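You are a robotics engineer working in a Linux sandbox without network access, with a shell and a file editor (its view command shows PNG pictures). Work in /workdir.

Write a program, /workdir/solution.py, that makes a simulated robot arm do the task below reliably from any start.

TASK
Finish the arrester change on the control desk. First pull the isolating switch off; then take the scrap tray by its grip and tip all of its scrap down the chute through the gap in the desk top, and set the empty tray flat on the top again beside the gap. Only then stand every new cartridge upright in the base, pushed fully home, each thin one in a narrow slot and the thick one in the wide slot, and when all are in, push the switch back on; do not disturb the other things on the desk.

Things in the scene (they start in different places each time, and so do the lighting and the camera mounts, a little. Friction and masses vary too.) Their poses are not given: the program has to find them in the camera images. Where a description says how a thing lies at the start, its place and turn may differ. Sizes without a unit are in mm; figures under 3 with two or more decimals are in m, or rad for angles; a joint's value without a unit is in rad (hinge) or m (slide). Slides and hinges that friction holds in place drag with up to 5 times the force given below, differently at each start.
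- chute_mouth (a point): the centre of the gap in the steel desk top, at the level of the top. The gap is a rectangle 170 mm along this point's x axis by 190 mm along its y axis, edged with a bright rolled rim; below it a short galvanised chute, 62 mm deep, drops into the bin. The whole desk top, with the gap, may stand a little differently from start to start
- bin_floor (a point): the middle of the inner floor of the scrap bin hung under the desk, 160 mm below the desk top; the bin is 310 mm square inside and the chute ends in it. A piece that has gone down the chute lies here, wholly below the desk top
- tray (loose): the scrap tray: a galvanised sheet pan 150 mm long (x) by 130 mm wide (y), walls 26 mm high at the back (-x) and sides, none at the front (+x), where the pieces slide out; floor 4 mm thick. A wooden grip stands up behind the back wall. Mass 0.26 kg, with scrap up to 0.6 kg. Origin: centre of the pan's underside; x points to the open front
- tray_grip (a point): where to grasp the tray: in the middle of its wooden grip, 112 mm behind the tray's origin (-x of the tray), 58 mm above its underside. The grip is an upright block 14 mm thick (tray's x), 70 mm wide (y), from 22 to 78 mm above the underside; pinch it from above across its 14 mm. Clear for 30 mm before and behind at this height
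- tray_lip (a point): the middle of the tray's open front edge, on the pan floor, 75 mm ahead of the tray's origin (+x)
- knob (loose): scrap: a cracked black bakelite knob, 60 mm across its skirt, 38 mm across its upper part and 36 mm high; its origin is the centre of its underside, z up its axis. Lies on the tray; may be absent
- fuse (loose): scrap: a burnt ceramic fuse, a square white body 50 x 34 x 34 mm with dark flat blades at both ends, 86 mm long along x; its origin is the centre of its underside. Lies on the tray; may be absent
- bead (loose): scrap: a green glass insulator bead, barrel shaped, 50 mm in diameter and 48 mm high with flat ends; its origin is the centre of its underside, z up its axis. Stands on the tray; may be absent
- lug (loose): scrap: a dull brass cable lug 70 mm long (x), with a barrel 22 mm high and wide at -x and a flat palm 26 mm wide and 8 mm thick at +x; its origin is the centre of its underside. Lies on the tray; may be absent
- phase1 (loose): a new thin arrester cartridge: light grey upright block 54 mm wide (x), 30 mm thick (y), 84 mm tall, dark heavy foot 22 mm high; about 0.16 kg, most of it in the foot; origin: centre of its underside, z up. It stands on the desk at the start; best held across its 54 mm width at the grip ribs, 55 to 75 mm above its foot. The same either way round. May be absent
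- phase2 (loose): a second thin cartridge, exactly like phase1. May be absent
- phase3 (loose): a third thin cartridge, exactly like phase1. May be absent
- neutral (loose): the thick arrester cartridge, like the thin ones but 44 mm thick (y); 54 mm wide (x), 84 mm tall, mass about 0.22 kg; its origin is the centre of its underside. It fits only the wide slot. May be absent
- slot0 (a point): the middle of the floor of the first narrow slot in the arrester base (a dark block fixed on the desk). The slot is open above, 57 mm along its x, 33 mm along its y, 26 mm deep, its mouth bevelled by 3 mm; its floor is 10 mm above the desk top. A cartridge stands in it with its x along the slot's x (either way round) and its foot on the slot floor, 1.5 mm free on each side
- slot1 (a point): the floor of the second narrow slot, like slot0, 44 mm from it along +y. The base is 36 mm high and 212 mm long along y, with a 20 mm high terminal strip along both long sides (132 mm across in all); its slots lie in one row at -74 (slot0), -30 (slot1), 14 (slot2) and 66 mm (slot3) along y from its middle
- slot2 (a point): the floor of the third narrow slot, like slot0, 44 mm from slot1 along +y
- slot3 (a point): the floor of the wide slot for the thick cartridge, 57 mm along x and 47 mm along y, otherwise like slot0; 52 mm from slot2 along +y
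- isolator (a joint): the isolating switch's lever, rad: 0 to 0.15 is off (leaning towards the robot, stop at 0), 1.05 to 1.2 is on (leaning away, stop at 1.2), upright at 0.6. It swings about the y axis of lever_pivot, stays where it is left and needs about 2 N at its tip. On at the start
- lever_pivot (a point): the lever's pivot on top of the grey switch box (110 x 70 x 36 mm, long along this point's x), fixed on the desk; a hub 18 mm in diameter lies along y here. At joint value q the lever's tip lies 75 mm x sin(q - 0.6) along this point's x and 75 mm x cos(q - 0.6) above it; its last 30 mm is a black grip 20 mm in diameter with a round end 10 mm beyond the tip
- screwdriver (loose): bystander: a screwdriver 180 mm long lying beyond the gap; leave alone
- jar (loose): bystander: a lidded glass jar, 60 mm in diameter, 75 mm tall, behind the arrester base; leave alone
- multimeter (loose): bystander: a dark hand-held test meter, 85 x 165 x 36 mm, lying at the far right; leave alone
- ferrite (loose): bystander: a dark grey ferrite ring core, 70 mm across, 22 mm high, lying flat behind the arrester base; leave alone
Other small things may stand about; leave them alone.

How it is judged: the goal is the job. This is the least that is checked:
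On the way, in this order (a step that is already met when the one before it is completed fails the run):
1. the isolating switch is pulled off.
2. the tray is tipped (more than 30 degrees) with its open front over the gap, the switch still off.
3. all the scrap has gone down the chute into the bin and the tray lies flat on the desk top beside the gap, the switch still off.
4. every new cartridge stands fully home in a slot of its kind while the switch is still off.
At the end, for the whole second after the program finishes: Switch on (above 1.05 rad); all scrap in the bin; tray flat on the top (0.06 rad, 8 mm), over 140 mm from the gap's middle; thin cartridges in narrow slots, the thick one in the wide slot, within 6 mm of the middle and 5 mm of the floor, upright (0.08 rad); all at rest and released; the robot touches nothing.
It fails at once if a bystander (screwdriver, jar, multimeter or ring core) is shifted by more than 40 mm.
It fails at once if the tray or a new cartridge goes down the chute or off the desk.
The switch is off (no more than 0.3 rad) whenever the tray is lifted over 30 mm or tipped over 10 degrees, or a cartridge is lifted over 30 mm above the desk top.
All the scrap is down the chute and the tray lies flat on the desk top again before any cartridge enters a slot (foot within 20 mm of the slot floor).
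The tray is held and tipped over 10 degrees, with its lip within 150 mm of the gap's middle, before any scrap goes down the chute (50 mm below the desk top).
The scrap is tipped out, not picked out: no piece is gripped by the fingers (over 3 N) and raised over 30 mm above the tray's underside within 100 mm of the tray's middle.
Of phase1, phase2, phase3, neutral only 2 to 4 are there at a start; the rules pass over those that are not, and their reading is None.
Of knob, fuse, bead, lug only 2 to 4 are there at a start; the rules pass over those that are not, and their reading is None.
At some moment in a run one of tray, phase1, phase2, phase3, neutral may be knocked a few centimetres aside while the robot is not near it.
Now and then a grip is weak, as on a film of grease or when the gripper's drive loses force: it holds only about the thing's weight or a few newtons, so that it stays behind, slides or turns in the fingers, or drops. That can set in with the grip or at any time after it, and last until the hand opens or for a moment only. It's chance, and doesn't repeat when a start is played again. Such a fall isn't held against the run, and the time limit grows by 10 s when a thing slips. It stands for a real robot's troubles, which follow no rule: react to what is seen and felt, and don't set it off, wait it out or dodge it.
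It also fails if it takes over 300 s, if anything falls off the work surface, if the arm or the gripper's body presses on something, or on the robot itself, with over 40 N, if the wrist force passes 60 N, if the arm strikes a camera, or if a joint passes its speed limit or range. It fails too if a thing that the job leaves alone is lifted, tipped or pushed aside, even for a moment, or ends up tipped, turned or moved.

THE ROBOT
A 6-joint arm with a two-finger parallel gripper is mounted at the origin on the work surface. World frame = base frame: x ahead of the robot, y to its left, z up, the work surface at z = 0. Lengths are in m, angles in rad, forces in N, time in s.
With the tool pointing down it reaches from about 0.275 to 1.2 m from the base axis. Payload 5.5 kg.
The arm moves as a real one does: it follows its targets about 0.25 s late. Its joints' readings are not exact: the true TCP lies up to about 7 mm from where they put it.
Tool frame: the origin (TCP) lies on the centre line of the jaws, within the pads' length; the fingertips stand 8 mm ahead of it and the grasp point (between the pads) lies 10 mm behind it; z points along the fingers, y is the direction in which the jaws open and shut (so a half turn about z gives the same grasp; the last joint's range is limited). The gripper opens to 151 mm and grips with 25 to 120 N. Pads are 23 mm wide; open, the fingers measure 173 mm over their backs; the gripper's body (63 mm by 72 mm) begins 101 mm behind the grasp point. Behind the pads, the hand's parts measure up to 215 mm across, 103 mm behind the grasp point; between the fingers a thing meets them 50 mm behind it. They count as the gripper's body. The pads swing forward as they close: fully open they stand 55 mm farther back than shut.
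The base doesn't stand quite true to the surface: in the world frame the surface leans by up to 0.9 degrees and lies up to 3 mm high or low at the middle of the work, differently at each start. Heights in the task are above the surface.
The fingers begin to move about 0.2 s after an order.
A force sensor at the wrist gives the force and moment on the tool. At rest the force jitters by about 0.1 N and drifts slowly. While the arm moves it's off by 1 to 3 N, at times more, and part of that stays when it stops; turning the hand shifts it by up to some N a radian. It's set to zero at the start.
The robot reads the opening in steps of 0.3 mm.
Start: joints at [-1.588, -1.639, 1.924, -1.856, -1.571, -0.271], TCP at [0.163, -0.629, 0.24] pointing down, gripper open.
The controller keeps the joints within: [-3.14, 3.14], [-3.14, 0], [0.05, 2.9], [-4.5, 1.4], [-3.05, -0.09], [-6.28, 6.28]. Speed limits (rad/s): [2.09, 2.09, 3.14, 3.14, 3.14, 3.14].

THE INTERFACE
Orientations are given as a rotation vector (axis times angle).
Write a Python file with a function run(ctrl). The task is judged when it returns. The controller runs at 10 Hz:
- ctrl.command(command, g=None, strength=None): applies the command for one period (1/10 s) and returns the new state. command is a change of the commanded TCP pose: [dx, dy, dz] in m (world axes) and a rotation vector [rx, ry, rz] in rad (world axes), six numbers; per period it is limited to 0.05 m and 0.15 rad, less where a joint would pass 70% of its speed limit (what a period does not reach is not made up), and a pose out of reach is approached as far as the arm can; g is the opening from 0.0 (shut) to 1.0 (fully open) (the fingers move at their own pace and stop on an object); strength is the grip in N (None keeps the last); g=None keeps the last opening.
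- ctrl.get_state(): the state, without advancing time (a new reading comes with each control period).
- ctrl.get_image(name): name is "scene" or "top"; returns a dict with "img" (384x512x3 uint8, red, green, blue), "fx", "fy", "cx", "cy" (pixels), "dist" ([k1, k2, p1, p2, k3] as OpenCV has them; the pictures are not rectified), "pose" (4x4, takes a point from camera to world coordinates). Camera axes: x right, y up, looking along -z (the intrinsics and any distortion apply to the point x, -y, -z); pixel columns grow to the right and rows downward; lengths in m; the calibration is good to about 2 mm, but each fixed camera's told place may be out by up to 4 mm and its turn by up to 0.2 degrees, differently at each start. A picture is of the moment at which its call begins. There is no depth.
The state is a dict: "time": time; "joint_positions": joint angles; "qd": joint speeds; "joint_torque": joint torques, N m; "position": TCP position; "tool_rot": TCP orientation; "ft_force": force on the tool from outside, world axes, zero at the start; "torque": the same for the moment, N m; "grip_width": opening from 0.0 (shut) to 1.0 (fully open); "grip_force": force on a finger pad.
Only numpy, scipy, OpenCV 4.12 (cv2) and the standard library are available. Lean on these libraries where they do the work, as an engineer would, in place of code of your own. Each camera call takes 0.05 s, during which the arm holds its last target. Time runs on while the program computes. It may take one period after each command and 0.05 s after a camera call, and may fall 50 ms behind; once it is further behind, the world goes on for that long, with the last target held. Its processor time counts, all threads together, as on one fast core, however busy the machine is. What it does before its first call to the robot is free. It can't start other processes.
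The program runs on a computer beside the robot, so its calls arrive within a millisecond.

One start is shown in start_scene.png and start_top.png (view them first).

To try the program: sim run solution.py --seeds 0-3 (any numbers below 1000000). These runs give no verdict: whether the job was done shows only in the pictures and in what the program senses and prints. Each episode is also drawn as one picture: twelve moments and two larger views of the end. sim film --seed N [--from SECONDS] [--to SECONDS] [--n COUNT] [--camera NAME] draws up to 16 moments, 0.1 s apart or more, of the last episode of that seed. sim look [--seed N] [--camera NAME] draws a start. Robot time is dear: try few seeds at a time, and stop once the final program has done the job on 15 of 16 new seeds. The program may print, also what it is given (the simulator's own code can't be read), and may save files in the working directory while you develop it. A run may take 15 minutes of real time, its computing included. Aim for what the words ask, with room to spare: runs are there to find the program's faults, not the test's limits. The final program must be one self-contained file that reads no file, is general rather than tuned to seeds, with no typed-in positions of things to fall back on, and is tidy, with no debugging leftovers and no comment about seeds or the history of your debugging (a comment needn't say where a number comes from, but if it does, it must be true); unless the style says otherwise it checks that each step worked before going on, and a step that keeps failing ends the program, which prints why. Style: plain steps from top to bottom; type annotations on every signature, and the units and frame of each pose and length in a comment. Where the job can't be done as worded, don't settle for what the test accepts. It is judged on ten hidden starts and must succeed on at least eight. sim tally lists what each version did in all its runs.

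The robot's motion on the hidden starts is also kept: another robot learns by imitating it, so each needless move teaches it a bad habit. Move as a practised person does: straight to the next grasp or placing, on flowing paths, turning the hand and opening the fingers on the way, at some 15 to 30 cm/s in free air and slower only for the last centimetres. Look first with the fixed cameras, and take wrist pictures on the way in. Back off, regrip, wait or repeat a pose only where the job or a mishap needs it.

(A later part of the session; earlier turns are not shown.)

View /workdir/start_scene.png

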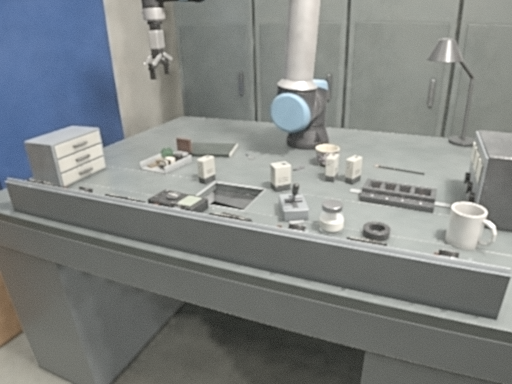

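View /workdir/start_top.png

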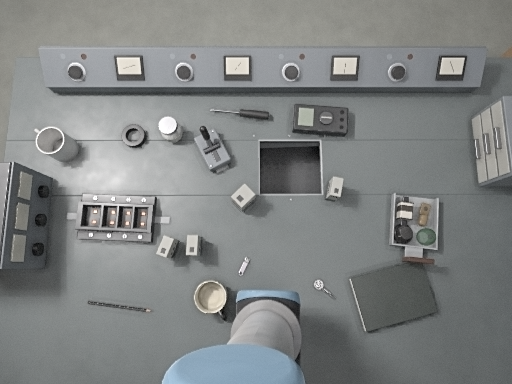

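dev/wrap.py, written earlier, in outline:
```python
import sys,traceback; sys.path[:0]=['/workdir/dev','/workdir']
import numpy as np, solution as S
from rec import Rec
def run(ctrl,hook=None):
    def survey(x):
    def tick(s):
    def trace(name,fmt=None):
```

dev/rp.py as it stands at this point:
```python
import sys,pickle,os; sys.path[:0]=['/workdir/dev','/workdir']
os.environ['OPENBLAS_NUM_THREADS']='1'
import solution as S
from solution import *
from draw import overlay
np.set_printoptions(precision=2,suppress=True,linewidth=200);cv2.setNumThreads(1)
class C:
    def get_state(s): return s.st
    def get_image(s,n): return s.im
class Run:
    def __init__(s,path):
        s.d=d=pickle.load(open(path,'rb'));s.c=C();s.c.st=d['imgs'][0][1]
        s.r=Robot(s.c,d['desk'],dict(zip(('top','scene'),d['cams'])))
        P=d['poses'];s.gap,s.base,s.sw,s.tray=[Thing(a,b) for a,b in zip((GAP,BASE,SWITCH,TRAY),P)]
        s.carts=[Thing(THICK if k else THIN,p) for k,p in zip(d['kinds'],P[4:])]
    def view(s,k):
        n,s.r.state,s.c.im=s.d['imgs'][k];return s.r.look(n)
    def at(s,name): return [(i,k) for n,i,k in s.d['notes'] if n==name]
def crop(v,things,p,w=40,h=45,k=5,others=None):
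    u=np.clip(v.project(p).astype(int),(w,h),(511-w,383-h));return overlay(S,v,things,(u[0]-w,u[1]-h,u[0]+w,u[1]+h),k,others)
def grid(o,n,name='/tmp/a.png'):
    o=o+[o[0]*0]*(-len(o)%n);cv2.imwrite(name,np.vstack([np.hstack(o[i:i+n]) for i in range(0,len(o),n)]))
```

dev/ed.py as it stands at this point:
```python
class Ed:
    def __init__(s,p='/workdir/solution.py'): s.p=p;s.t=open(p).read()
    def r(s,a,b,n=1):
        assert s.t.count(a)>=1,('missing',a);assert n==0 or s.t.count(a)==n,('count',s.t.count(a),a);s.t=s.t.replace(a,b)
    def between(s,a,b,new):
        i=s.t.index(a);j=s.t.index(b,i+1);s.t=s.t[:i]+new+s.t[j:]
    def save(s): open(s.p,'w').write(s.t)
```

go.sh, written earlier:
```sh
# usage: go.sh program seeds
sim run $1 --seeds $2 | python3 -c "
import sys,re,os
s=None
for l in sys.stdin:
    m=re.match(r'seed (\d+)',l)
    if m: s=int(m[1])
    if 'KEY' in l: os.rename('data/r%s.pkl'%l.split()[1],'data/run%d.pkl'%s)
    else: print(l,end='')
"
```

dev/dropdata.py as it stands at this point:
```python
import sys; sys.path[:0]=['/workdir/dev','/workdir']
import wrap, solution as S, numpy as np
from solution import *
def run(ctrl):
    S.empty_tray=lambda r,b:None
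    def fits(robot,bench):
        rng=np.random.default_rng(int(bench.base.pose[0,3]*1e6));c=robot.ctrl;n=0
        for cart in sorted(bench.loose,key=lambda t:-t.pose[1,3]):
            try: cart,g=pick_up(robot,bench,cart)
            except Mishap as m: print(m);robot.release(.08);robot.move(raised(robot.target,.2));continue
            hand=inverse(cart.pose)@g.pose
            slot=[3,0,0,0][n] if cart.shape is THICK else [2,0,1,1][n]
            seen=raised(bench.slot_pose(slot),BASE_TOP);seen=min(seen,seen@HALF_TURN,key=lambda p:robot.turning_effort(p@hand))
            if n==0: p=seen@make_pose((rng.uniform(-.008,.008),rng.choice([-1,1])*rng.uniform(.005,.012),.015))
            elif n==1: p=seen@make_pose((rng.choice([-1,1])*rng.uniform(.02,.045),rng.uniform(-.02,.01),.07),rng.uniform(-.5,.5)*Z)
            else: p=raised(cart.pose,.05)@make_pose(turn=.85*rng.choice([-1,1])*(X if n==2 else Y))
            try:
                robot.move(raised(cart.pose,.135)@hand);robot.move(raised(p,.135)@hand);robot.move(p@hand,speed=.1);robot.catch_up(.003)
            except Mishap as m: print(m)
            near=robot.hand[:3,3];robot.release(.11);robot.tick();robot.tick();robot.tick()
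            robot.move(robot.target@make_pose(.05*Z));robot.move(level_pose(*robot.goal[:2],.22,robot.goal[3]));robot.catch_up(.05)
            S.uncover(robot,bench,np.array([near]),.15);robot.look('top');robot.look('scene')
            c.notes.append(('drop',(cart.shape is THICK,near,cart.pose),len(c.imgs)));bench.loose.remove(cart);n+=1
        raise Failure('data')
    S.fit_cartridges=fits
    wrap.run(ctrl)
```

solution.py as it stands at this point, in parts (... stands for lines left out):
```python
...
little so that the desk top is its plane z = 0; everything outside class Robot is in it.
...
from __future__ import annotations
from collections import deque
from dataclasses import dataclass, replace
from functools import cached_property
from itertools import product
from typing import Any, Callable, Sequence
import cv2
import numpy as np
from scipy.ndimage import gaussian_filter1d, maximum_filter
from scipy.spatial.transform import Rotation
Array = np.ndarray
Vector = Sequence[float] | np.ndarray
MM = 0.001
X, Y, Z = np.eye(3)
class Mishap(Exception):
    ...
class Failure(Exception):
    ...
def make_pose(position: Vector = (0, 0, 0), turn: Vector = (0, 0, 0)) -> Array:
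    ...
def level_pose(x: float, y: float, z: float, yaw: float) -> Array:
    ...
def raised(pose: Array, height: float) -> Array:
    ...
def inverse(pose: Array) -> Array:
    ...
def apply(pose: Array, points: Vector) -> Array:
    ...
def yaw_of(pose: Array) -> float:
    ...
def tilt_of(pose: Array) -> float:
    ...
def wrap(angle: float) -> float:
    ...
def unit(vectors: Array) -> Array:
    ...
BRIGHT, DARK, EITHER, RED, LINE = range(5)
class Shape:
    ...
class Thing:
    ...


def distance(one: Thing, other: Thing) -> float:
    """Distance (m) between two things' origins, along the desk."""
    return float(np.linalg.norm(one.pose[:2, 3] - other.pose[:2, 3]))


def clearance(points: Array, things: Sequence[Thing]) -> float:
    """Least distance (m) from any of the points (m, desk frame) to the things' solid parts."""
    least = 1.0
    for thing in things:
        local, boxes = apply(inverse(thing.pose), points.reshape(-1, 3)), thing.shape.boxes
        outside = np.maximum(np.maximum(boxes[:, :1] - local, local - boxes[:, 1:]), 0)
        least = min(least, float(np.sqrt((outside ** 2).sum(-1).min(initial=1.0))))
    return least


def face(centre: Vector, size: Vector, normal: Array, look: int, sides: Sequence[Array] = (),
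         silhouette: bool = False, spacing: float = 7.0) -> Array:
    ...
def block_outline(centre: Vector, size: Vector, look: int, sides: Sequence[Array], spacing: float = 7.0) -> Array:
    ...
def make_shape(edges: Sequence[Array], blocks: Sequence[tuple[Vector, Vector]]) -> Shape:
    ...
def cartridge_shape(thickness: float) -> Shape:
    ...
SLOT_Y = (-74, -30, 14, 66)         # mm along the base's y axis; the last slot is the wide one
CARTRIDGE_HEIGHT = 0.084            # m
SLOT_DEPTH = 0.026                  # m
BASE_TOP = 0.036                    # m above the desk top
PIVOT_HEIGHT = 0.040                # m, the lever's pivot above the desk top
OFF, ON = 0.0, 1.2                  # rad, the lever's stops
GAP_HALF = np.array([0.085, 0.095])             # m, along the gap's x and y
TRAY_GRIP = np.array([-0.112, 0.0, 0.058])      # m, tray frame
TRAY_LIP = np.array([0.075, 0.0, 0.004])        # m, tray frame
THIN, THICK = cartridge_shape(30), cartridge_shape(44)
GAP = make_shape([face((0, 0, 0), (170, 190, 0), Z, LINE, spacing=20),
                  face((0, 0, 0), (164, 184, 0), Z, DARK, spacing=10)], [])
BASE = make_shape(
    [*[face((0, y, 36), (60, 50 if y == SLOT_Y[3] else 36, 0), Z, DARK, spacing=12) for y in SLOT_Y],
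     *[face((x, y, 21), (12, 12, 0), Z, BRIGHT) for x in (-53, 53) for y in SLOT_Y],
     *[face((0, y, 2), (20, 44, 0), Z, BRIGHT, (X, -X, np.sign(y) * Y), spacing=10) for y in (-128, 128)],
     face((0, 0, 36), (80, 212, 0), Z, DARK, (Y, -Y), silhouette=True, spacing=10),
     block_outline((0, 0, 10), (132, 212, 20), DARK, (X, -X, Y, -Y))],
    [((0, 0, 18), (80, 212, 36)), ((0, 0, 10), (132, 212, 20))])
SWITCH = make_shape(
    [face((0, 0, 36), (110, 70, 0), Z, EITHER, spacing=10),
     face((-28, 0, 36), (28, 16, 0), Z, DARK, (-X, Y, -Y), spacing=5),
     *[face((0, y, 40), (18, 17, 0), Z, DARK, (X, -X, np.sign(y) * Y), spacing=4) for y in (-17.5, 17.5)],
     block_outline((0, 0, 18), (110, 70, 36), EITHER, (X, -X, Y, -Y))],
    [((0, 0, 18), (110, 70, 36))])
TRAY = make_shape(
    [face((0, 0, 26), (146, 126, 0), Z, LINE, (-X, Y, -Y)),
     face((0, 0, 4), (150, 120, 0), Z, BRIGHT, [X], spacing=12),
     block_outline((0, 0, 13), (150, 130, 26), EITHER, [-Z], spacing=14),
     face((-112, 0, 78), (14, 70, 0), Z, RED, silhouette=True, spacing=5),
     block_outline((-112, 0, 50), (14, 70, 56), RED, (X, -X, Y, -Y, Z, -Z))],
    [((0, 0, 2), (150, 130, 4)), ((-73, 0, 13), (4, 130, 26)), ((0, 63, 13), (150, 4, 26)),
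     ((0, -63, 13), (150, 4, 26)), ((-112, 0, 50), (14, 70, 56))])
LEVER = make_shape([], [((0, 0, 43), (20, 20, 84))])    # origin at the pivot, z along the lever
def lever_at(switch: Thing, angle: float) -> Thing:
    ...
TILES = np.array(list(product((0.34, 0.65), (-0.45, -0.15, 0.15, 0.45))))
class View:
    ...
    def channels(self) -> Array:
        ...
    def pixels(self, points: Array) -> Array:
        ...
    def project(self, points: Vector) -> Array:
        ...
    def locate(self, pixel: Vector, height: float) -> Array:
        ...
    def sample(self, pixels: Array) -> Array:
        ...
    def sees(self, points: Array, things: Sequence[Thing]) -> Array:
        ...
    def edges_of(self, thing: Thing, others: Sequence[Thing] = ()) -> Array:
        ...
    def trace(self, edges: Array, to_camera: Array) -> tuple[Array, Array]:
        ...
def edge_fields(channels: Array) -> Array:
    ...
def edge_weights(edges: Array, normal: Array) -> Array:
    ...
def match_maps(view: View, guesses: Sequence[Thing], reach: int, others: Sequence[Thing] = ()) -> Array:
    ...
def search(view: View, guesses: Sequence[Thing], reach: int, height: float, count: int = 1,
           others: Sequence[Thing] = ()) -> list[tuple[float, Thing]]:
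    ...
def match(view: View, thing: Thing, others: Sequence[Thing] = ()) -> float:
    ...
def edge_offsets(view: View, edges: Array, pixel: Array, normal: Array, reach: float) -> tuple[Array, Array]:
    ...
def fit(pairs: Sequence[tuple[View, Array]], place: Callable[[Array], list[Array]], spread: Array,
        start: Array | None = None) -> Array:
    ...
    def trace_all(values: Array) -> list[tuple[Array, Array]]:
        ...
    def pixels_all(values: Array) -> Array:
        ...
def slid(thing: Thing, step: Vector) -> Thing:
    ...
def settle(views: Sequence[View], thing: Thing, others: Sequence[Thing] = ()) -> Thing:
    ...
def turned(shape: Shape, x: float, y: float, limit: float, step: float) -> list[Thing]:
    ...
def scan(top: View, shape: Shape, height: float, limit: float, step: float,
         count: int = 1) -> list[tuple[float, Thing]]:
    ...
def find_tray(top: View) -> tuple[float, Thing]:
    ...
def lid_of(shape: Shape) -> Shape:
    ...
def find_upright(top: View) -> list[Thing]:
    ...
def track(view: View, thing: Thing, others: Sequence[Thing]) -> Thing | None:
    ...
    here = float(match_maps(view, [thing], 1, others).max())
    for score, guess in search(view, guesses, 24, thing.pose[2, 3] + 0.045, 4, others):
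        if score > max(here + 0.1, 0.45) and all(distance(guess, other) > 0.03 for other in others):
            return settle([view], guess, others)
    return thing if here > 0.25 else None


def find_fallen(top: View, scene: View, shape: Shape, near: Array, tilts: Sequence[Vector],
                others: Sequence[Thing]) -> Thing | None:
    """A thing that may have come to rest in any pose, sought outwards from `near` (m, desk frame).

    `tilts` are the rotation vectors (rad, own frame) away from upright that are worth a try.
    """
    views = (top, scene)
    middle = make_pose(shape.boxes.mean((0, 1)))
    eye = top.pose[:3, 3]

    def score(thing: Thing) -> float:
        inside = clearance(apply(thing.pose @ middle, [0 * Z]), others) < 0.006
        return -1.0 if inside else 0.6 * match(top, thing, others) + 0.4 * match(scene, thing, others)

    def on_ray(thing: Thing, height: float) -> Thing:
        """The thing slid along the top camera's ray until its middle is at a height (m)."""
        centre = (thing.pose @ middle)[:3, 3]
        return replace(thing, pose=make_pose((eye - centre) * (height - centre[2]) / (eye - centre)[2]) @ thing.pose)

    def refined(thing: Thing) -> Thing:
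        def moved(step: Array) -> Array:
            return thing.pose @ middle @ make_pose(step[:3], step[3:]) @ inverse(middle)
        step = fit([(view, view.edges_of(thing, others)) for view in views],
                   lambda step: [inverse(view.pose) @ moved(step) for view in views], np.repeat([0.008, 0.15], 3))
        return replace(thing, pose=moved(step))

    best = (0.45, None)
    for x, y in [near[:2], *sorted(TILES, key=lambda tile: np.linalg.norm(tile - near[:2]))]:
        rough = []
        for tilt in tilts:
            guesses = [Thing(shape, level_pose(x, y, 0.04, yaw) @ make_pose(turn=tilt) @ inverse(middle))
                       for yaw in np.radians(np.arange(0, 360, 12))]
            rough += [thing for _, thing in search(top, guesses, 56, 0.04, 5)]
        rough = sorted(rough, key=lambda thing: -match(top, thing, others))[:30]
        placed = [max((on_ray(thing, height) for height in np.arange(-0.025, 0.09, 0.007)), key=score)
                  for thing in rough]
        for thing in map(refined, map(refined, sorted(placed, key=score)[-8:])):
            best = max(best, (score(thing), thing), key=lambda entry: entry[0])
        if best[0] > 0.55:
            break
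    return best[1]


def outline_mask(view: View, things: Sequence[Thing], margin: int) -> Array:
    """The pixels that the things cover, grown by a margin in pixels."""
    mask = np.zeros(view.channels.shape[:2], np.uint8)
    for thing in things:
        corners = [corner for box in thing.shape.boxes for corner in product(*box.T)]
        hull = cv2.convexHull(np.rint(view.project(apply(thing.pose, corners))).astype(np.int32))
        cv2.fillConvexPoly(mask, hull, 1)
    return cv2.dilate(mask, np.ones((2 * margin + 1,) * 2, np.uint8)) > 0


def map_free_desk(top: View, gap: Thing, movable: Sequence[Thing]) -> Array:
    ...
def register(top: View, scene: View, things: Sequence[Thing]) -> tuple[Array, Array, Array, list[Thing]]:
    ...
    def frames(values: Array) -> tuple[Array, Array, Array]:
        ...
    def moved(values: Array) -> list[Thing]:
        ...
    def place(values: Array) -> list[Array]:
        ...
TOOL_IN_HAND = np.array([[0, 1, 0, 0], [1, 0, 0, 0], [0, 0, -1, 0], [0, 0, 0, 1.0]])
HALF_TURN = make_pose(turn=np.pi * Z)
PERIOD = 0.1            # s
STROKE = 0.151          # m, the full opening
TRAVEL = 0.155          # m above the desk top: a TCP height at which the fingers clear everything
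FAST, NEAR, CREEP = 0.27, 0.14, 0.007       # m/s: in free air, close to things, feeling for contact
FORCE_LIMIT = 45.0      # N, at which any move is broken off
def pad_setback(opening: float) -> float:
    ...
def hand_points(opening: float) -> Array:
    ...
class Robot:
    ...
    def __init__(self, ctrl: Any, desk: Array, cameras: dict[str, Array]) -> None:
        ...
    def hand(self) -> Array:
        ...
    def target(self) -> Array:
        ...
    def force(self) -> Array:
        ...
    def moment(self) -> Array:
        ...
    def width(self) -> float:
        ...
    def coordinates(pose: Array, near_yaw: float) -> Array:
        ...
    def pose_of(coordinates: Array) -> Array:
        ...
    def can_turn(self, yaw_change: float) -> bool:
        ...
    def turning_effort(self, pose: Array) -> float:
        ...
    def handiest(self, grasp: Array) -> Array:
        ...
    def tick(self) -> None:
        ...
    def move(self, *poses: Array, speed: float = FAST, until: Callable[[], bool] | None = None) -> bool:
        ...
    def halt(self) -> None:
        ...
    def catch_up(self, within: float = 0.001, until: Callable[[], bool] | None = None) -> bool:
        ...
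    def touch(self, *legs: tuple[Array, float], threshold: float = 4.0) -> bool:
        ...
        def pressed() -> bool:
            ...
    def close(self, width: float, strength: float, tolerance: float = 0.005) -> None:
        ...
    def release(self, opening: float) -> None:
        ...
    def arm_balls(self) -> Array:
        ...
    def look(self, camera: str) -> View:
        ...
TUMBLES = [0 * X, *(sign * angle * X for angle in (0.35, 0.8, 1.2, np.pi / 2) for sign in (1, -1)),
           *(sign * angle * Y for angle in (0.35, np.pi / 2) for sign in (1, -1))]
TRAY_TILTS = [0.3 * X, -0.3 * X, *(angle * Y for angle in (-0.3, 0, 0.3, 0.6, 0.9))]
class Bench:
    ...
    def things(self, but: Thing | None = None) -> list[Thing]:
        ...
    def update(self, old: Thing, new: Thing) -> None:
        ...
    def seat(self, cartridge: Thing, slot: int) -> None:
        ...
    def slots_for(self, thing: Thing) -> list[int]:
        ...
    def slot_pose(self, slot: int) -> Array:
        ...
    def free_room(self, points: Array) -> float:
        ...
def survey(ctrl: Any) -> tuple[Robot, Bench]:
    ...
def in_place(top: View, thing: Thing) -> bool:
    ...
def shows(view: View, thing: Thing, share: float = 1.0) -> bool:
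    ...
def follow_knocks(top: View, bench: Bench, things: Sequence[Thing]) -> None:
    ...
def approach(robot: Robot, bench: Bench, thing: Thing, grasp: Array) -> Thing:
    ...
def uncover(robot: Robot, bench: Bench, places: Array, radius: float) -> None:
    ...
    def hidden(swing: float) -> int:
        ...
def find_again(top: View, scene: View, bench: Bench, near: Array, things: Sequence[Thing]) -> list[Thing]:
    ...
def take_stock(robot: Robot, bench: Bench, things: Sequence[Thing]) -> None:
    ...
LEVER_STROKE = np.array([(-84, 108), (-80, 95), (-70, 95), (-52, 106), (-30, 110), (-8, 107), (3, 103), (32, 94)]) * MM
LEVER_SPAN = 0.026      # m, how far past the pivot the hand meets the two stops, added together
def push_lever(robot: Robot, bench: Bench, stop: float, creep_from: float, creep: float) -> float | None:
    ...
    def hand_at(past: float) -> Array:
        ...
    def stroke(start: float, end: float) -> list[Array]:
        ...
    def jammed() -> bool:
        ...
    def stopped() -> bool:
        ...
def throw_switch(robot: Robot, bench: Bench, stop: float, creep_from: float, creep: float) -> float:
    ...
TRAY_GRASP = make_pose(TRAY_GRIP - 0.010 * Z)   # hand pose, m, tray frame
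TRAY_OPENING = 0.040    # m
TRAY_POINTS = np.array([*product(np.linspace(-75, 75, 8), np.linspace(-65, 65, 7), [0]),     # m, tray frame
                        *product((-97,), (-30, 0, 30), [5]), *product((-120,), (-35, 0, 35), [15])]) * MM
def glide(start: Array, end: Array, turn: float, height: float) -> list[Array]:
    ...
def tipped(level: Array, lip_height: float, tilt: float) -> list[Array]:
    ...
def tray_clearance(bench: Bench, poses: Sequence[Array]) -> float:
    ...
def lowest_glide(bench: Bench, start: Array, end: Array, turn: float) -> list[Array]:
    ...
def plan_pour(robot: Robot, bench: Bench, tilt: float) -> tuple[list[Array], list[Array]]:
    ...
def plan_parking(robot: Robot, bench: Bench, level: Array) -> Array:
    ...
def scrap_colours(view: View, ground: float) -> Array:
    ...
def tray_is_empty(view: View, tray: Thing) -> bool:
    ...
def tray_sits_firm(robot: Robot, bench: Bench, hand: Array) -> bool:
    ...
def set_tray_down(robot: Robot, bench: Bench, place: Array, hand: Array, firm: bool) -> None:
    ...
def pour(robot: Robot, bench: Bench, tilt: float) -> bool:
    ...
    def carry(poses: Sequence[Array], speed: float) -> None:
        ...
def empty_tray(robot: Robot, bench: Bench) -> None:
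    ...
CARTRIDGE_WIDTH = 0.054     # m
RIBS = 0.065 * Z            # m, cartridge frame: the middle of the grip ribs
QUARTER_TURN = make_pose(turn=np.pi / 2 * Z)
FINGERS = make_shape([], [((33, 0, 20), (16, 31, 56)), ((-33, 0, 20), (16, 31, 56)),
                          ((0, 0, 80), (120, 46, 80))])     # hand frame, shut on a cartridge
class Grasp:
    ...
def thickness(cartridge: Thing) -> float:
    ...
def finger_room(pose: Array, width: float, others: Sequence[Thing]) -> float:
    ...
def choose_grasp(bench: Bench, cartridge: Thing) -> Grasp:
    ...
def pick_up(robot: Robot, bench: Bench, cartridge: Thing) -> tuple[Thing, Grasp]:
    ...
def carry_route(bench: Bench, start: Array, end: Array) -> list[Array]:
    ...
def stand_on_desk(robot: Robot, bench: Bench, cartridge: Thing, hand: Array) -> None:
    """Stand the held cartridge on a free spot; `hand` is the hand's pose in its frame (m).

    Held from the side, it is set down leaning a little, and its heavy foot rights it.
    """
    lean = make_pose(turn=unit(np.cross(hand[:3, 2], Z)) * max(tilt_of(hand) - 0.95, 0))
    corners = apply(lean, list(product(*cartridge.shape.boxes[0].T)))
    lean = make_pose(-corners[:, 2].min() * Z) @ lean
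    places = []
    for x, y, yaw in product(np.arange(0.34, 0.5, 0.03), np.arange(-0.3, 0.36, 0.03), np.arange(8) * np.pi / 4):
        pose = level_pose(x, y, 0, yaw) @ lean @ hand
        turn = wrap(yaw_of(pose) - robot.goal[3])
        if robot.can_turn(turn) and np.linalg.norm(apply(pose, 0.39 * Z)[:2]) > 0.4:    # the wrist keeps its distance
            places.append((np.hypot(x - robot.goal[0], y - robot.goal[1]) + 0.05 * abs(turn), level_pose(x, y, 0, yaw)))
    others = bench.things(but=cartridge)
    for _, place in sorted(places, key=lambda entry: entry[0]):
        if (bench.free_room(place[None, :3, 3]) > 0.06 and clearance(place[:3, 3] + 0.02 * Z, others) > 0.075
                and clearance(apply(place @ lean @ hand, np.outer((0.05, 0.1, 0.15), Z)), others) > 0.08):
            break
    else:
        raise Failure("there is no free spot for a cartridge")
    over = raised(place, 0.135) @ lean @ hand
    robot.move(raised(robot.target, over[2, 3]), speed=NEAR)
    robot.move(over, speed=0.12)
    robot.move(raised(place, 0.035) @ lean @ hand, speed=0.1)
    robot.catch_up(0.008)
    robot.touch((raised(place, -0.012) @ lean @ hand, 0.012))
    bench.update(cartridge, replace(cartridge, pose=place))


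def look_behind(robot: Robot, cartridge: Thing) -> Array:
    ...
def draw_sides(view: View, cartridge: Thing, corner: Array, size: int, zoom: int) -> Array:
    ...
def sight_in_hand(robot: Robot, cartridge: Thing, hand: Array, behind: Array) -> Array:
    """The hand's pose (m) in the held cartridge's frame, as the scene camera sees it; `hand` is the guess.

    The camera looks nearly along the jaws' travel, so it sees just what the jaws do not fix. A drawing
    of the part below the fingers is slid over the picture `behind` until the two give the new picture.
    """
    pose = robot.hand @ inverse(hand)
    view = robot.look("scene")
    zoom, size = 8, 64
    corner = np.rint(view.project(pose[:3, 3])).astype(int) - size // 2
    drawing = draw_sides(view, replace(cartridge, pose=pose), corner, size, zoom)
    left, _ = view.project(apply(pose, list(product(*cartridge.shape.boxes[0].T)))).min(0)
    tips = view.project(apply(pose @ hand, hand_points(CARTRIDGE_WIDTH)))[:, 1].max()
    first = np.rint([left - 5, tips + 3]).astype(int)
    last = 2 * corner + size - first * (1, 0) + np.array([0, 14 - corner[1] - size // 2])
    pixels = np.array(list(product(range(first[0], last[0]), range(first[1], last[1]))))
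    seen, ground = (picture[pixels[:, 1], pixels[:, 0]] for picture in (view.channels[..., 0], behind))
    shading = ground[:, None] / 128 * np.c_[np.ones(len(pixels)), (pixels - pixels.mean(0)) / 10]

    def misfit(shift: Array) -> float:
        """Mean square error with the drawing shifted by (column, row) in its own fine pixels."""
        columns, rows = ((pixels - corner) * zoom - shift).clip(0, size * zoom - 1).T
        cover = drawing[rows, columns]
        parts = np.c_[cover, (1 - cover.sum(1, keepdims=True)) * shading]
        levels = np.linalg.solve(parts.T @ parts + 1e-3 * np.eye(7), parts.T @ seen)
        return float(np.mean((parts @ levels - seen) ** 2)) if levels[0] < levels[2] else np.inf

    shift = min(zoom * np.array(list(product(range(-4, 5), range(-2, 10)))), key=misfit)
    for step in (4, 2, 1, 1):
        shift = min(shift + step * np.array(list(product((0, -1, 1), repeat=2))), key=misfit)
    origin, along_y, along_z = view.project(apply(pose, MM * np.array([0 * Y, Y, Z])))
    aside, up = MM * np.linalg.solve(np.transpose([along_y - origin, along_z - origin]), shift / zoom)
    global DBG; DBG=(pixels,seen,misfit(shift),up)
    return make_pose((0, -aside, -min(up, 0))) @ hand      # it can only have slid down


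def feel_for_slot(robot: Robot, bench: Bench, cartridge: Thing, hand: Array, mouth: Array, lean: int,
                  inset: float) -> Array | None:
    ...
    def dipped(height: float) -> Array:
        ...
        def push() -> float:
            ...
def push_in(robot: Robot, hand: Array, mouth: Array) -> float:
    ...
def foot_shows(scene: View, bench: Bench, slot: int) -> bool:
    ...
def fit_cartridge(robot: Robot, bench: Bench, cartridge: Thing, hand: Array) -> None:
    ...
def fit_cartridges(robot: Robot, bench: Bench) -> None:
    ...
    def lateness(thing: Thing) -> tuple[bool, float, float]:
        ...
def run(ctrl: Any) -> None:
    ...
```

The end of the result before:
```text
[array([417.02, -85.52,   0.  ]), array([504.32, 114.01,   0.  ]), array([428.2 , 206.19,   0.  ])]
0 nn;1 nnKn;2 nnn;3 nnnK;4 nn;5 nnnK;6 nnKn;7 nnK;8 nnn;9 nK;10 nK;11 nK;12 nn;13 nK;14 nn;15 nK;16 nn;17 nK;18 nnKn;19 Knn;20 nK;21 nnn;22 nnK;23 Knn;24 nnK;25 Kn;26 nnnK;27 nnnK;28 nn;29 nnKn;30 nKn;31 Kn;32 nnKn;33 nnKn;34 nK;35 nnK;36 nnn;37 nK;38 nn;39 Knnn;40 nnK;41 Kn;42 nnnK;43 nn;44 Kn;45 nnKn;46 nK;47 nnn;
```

```bash
cd /workdir && for s in 18 26 29; do bash dev/go.sh dev/dropdata.py $s & done; wait; mkdir -p data/drops; ls -la data/run{18,26,29}.pkl
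```

```text
seed 29: stopped at 0.00 s: the program stopped with an error, or used up its computing time (0.0 s)
  peaks (forces smoothed over 0.04 s; joint_speed as a share of its limit): {'wrist_N': 0.0, 'joint_speed': 0.0}
  printed:
    Traceback (most recent call last):
      File "/workdir/dev/dropdata.py", line 26, in run
        wrap.run(ctrl)
        ^^^^^^^^
    AttributeError: 'function' object has no attribute 'run'
1 run
seed 18: stopped at 0.00 s: the program stopped with an error, or used up its computing time (0.0 s)
  peaks (forces smoothed over 0.04 s; joint_speed as a share of its limit): {'wrist_N': 0.0, 'joint_speed': 0.0}
  printed:
    Traceback (most recent call last):
      File "/workdir/dev/dropdata.py", line 26, in run
        wrap.run(ctrl)
        ^^^^^^^^
    AttributeError: 'function' object has no attribute 'run'
1 run
seed 26: stopped at 0.00 s: the program stopped with an error, or used up its computing time (0.0 s)
  peaks (forces smoothed over 0.04 s; joint_speed as a share of its limit): {'wrist_N': 0.0, 'joint_speed': 0.0}
  printed:
    Traceback (most recent call last):
      File "/workdir/dev/dropdata.py", line 26, in run
        wrap.run(ctrl)
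        ^^^^^^^^
    AttributeError: 'function' object has no attribute 'run'
1 run
ls: cannot access 'data/run18.pkl': No such file or directory
ls: cannot access 'data/run26.pkl': No such file or directory
ls: cannot access 'data/run29.pkl': No such file or directory
```

```bash
cd /workdir && sed -i 's/^import wrap, /import wrap as W, /; s/    wrap.run/    W.run/' dev/dropdata.py && bash dev/go.sh dev/dropdata.py 18,26,29 2>&1 | tail -30; cp data/run{18,26,29}.pkl data/drops/
cat > dev/t17.py <<'E'
from rp import *
o=[]
for f in sys.argv[1:]:
    R=Run(f)
    for n,io,k in R.d['notes']:
        if n=='drop':
            for j in (k-2,k-1): o.append(crop(R.view(j),[],io[1]*(1,1,.4),40,40,3))
grid(o,8)
E
python3 dev/t17.py data/drops/*.pkl
```

View /tmp/a.png

```text
seed 18: ran (38.11 s, 1.31 s of it while the program computed)
  peaks (forces smoothed over 0.04 s; joint_speed as a share of its limit): {'wrist_N': 23.9, 'joint_speed': 0.42}
  printed:
    [0-77] push_lever 8.4
    a thing is not seen where it was
    the fingers find no room round a cartridge
    Stopped: data.
seed 26: ran (43.34 s, 1.24 s of it while the program computed)
  peaks (forces smoothed over 0.04 s; joint_speed as a share of its limit): {'wrist_N': 18.12, 'joint_speed': 0.51}
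  printed:
    [0-73] push_lever 8.3
    Stopped: data.
seed 29: ran (46.36 s, 1.46 s of it while the program computed)
  peaks (forces smoothed over 0.04 s; joint_speed as a share of its limit): {'wrist_N': 14.35, 'joint_speed': 0.69}
  printed:
    [0-76] push_lever 10.0
    Stopped: data.
seed 18 drawn, picture: /workdir/pics/film_76_18.png
seed 26 drawn, picture: /workdir/pics/film_76_26.png
seed 29 drawn, picture: /workdir/pics/film_76_29.png
3 run
```

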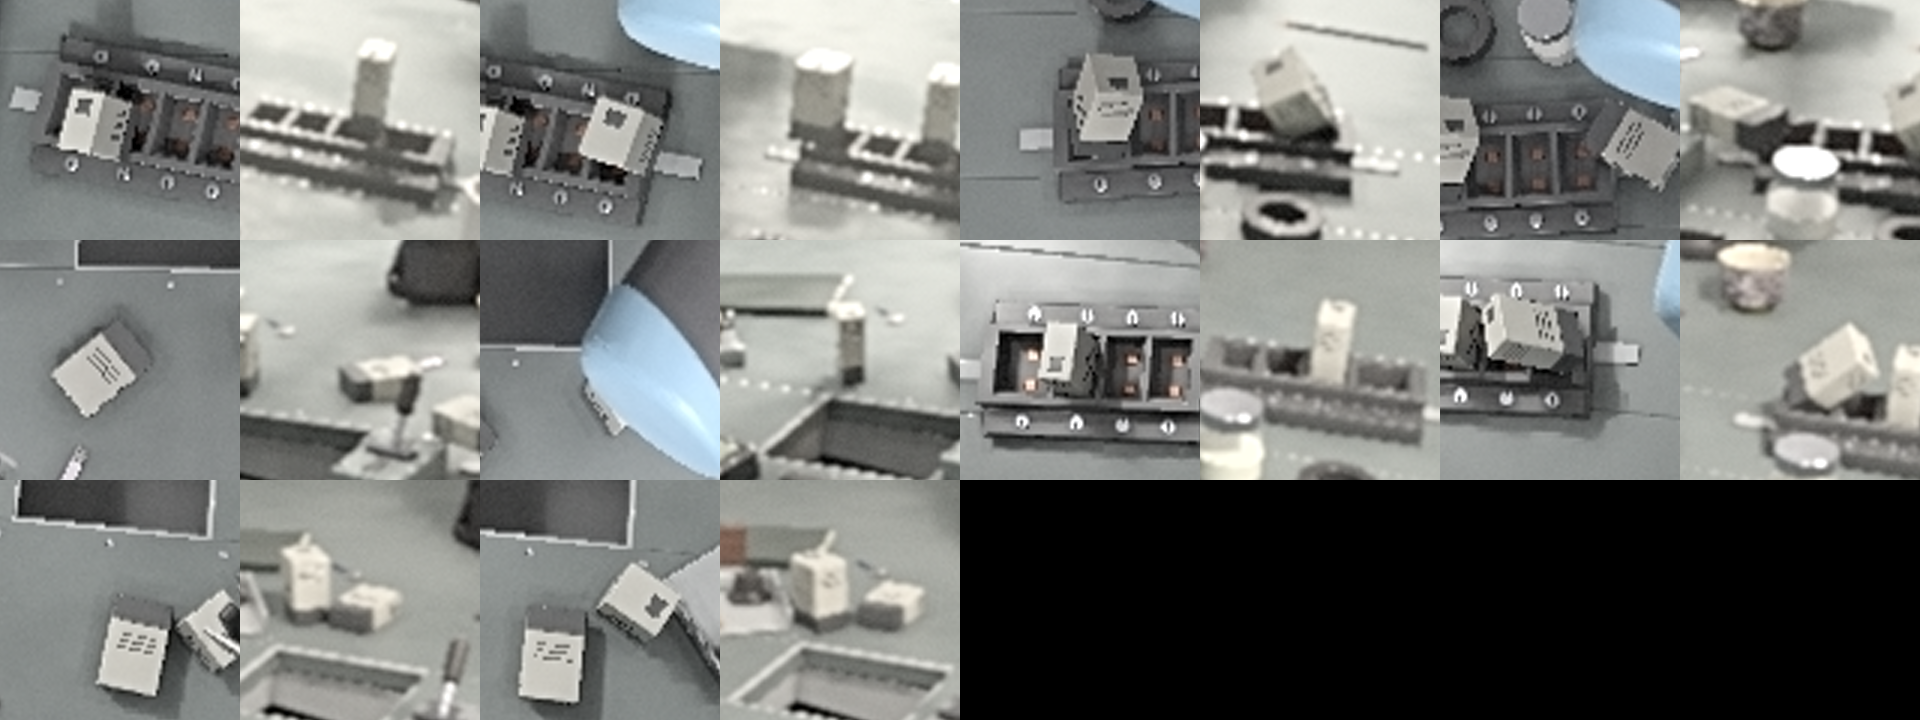

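```bash
cd /workdir && cat > dev/t18.py <<'E'
from rp import *
R=Run('data/drops/run29.pkl');L=R.d['log'];q=np.array([l['qd'] for l in L])/[2.09,2.09,3.14,3.14,3.14,3.14]
i=abs(q).max(1).argmax();print(i,q[i],[(n,i) for n,i,k in R.d['notes'] if n!='drop'])
for j in range(i-6,i+12,2): print(j,L[j]['m'],(L[j]['tgt']-L[j]['m'])[:3]*1e3,q[j],L[j]['joint_positions'])
R=Run('data/drops/run18.pkl');print([(n,i,k) for n,i,k in R.d['notes'] if n!='drop'],[c.pose[:3,3] for c in R.carts])
o=[]
def full(v,th):
    im=overlay(S,v,th,None,2,[]);
    for b in v.arm:
        p=v.project(b[:3]);d=np.linalg.norm(b[:3]-v.pose[:3,3]);cv2.circle(im,tuple(int(x*2) for x in p),int(2*b[3]/d*v.shot['fx']),(0,255,0),1)
    return cv2.resize(im,None,fx=.75,fy=.75,interpolation=cv2.INTER_AREA)
o.append(full(R.view(0),R.carts))
for i,k in R.at('approach')[2:]: o.append(full(R.view(k),R.carts))
R=Run('data/drops/run26.pkl');k=[k for n,i,k in R.d['notes'] if n=='drop'][-1];o.append(full(R.view(k-2),[]));print(R.d['log'][-1]['m'],R.d['log'][-1]['tgt'])
grid(o,2)
E
python3 dev/t18.py
```

View /tmp/a.png

```text
285 [-0.52 -0.69  0.12  0.29  0.27 -0.26] [('push_lever', 0), ('approach', 76), ('uncover', 156), ('approach', 172), ('uncover', 225), ('approach', 240), ('uncover', 321), ('approach', 332), ('uncover', 412)]
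279 [ 0.47 -0.07  0.17 -1.85  0.    0.1 ] [-9.78  3.17 12.35] [-0.1  -0.32  0.12 -0.11  0.07 -0.06] [-0.53 -1.99  2.34 -2.03 -1.56 -0.25]
281 [ 0.46 -0.07  0.18 -1.85  0.01  0.28] [-10.67   3.39  -2.62] [-0.24 -0.51  0.25 -0.22  0.16 -0.12] [-0.6  -2.16  2.47 -2.14 -1.49 -0.31]
283 [ 0.45 -0.06  0.18 -1.85  0.02  0.49] [-6.4   1.3  -9.74] [-0.42 -0.64  0.23 -0.03  0.25 -0.19] [-0.74 -2.4   2.62 -2.23 -1.35 -0.41]
285 [ 0.44 -0.06  0.17 -1.84  0.02  0.64] [  0.91  -2.78 -20.02] [-0.52 -0.69  0.12  0.29  0.27 -0.26] [-0.94 -2.68  2.73 -2.15 -1.19 -0.55]
287 [ 0.44 -0.06  0.16 -1.84  0.01  0.72] [  3.73  -3.82 -27.01] [-0.28 -0.38  0.06  0.2   0.14 -0.15] [-1.12 -2.93  2.79 -1.96 -1.05 -0.7 ]
289 [ 0.44 -0.06  0.14 -1.84  0.01  0.75] [  1.89  -2.29 -28.18] [-0.08 -0.14  0.05  0.05  0.04 -0.04] [-1.19 -3.02  2.82 -1.89 -1.   -0.76]
291 [ 0.44 -0.06  0.13 -1.84  0.01  0.76] [  1.13  -1.69 -28.37] [-0.02 -0.08  0.05  0.01  0.01 -0.01] [-1.2  -3.07  2.85 -1.88 -0.99 -0.77]
293 [ 0.44 -0.06  0.11 -1.84  0.01  0.76] [  1.17  -1.59 -22.28] [-0.04 -0.09  0.03  0.04  0.01 -0.03] [-1.22 -3.1   2.88 -1.86 -0.98 -0.78]
295 [ 0.44 -0.06  0.1  -1.84  0.01  0.76] [  1.72  -0.66 -14.43] [-0.03 -0.04  0.    0.03  0.01 -0.02] [-1.23 -3.13  2.9  -1.84 -0.97 -0.8 ]
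[('push_lever', 0, 2), ('approach', 77, 2), ('uncover', 151, 4), ('approach', 168, 6), ('approach', 187, 8), ('approach', 256, 10), ('uncover', 331, 12)] [array([0.48, 0.06, 0.  ]), array([0.55, 0.11, 0.  ]), array([ 0.41, -0.2 ,  0.  ]), array([0.44, 0.26, 0.  ])]
[ 0.52 -0.15  0.22 -3.   -0.   -0.  ] [ 0.52 -0.16  0.22 -3.03  0.    0.  ]
```

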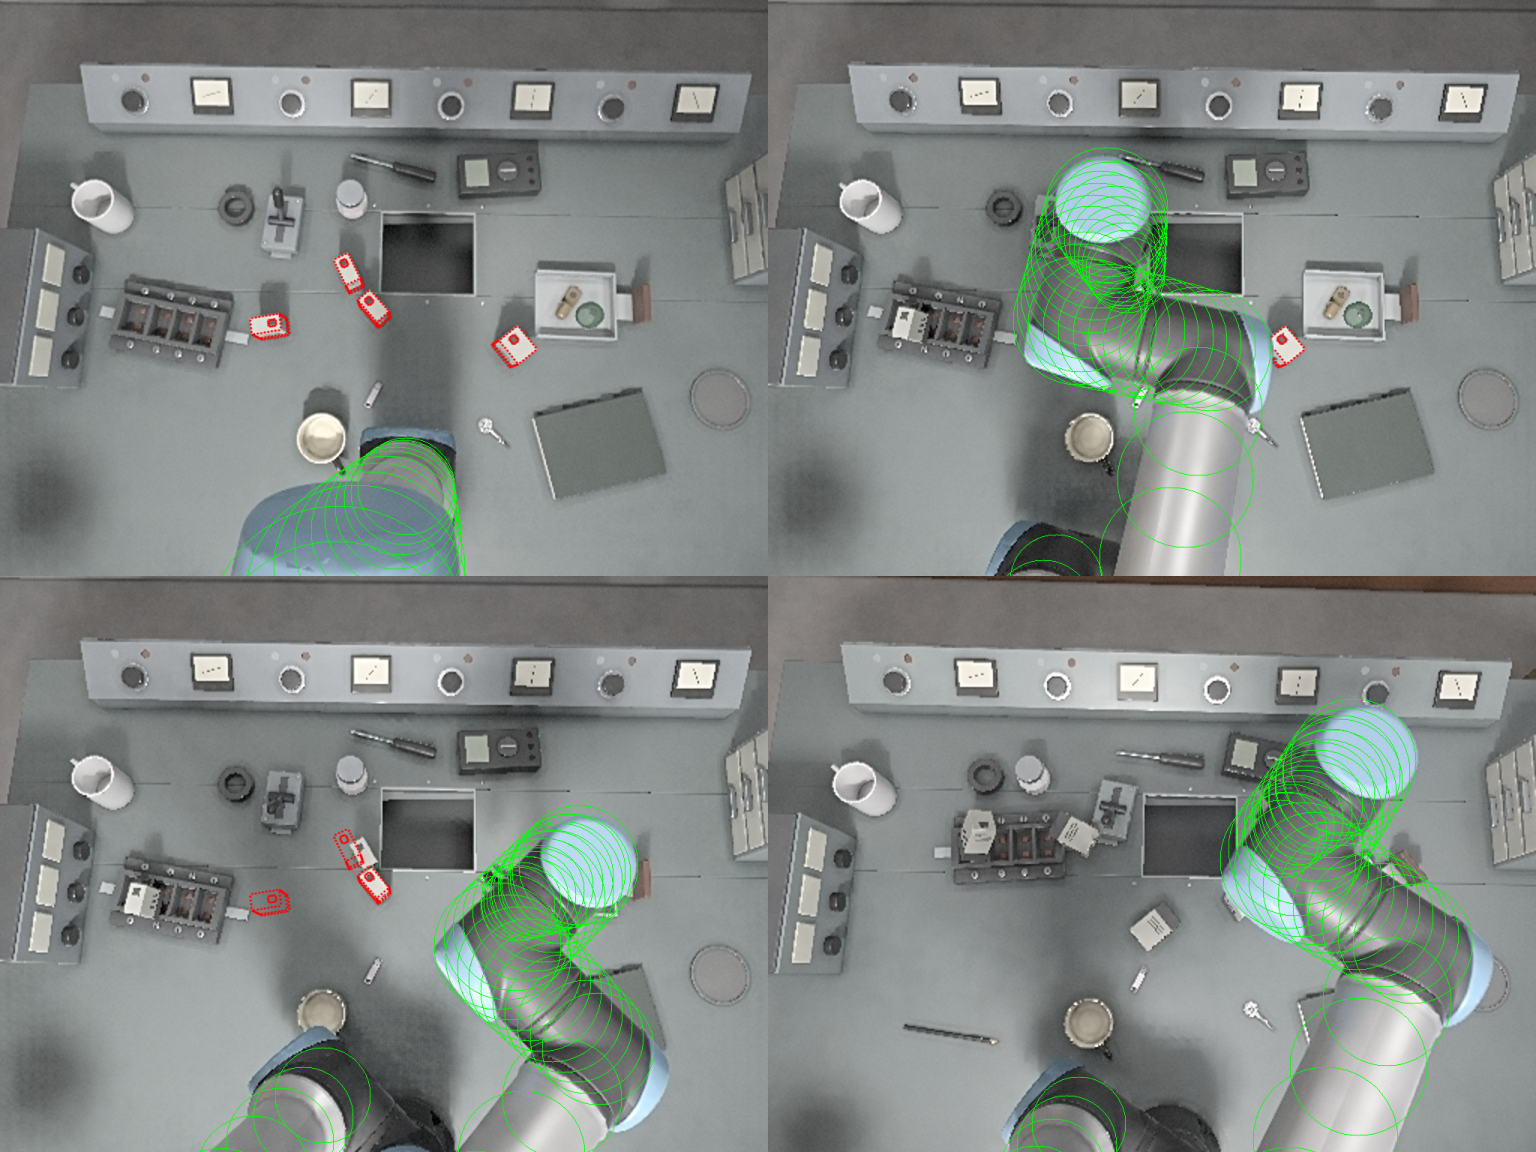

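```bash
cd /workdir && python3 - <<'E'
import sys; sys.path.insert(0,'dev')
from ed import Ed
e=Ed()
e.between('def find_fallen','def outline_mask','''def light_body(view: View, cartridge: Thing, others: Sequence[Thing]) -> float:
    """How far (0 to 1) the picture is even over each face of the cartridge's body, and darker over its foot."""
    x, y, _ = cartridge.shape.boxes[0, 1]
    towards = unit(apply(inverse(cartridge.pose), view.pose[:3, 3]))
    good, total = 0.0, 1e-6
    for normal, across, out in ((np.sign(towards[0]) * X, y * Y, x), (np.sign(towards[1]) * Y, x * X, y)):
        points = apply(cartridge.pose, [out * normal + share * across + height * MM * Z
                                        for height in (7, 15, 29, 38, 68, 78) for share in (-0.7, 0, 0.7)])
        seen = view.sees(points, others)
        bright = view.sample(view.project(points[None]))[0, :, 0]
        ratio = bright / max(np.median(bright[6:]), 1)
        weight = seen * out ** -1 * (normal @ towards) ** 2
        good += weight @ np.r_[ratio[:6] < 0.75, abs(ratio[6:] - 1) < 0.15]
        total += weight.sum()
    return good / total


def find_fallen(top: View, scene: View, shape: Shape, near: Array, tilts: Sequence[Vector],
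                others: Sequence[Thing]) -> Thing | None:
    """A thing that may have come to rest in any pose, sought round the point `near` (m, desk frame).

    `tilts` are the rotation vectors (rad, own frame) away from upright that are worth a try.
    """
    views = (top, scene)
    middle = make_pose(shape.boxes.mean((0, 1)))
    eye = top.pose[:3, 3]

    def likeness(view: View, thing: Thing) -> float:
        return match(view, thing, others) * (1 if shape is TRAY else 0.4 + 0.6 * light_body(view, thing, others))

    def score(thing: Thing) -> float:
        inside = clearance(apply(thing.pose @ middle, [0 * Z]), others) < 0.006
        return -1.0 if inside else 0.55 * likeness(top, thing) + 0.45 * likeness(scene, thing)

    def on_ray(thing: Thing, lift: float) -> Thing:
        """The thing slid along the top camera's ray until its lowest corner is `lift` m above the desk top."""
        ray = eye - (thing.pose @ middle)[:3, 3]
        lowest = apply(thing.pose, corners_of(thing))[:, 2].min()
        return replace(thing, pose=make_pose(ray * (lift - lowest) / ray[2]) @ thing.pose)

    def refined(thing: Thing) -> Thing:
        def moved(step: Array) -> Array:
            return thing.pose @ middle @ make_pose(step[:3], step[3:]) @ inverse(middle)
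        step = fit([(view, view.edges_of(thing, others)) for view in views],
                   lambda step: [inverse(view.pose) @ moved(step) for view in views], np.repeat([0.008, 0.15], 3))
        return replace(thing, pose=moved(step))

    rough = []
    for tilt in tilts:
        guesses = [Thing(shape, level_pose(*near[:2], 0.05, yaw) @ make_pose(turn=tilt) @ inverse(middle))
                   for yaw in np.radians(np.arange(0, 360, 12))]
        rough += [thing for _, thing in search(top, guesses, 48, 0.05, 5)]
    rough = sorted(rough, key=lambda thing: -likeness(top, thing))[:16]
    lifts = np.arange(-0.06 if shape is TRAY else 0, 0.043, 0.006)
    placed = [max((on_ray(thing, lift) for lift in lifts), key=score) for thing in rough]
    best = max(map(refined, map(refined, sorted(placed, key=score)[-8:])), key=score)
    global DBG; DBG=(score(best),likeness(top,best),likeness(scene,best))
    return best if score(best) > 0.0 else None


''')
e.r('''def clearance(points''','''def corners_of(thing: Thing) -> Array:
    """The corners (m, own frame) of a thing's solid parts."""
    return np.array([corner for box in thing.shape.boxes for corner in product(*box.T)])


def clearance(points''')
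e.r('''        corners = [corner for box in thing.shape.boxes for corner in product(*box.T)]
        hull = cv2.convexHull(np.rint(view.project(apply(thing.pose, corners))).astype(np.int32))''','''        hull = cv2.convexHull(np.rint(view.project(apply(thing.pose, corners_of(thing)))).astype(np.int32))''')
e.r("list(product(*cartridge.shape.boxes[0].T))","corners_of(cartridge)",0)
e.save()
E
cat > dev/t19.py <<'E'
from rp import *
import time
o=[]
for f in sys.argv[1:]:
    R=Run(f);known=list(R.carts)
    for n,io,k in R.d['notes']:
        if n!='drop': continue
        known=[c for c in known if np.linalg.norm(c.pose[:2,3]-io[2][:2,3])>.01]
        top,sc=R.view(k-2),R.view(k-1);oth=[R.base,R.sw,lever_at(R.sw,0),R.tray,*known];sh=THICK if io[0] else THIN
        t=time.time();x=find_fallen(top,sc,sh,io[1],TUMBLES,oth);t=time.time()-t;d=S.DBG
        up=[u for u in find_upright(top) if np.linalg.norm(u.pose[:2,3]-io[1][:2])<.06]
        known.append(x)
        y=find_fallen(top,sc,sh,io[1],TUMBLES,oth+[x])
        print(f[-6:],x.pose[:3,3]*1e3,'tilt %.2f'%tilt_of(x.pose),np.array(d),'t %.1f'%t,'lids',len(up),'false',np.array(S.DBG))
        for v in(top,sc): o.append(crop(v,[x],io[1]*(1,1,.4),30,30,4,oth))
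grid(o,8)
E
python3 dev/t19.py data/drops/*.pkl
```

View /tmp/a.png

```text
18.pkl [427.58 484.03  36.53] tilt 0.07 [0.59 0.64 0.53] t 1.1 lids 1 false [0.27 0.38 0.12]
18.pkl [430.48 363.04  37.72] tilt 0.10 [0.58 0.66 0.48] t 1.0 lids 1 false [0.25 0.4  0.07]
26.pkl [553.31 391.5   23.38] tilt 0.35 [0.25 0.35 0.12] t 1.2 lids 0 false [0.25 0.32 0.15]
26.pkl [566.06 140.14  18.73] tilt 1.53 [0.41 0.65 0.12] t 1.3 lids 0 false [0.39 0.62 0.11]
26.pkl [442.09   1.43  12.43] tilt 1.58 [0.52 0.46 0.6 ] t 1.1 lids 0 false [0.35 0.64 0.01]
26.pkl [ 456.72 -125.32   -1.25] tilt 0.05 [0.47 0.4  0.57] t 1.1 lids 0 false [0.28 0.3  0.26]
29.pkl [556.88 373.91   8.71] tilt 0.05 [0.57 0.5  0.65] t 1.2 lids 1 false [0.33 0.5  0.12]
29.pkl [567.1  269.78  36.84] tilt 0.78 [0.59 0.58 0.61] t 1.0 lids 0 false [0.27 0.47 0.02]
29.pkl [444.08 -83.89  16.09] tilt 1.57 [0.64 0.7  0.56] t 1.2 lids 0 false [0.43 0.71 0.08]
29.pkl [ 452.05 -148.11    0.51] tilt 0.04 [0.61 0.63 0.6 ] t 1.4 lids 1 false [0.4  0.72 0.02]
```

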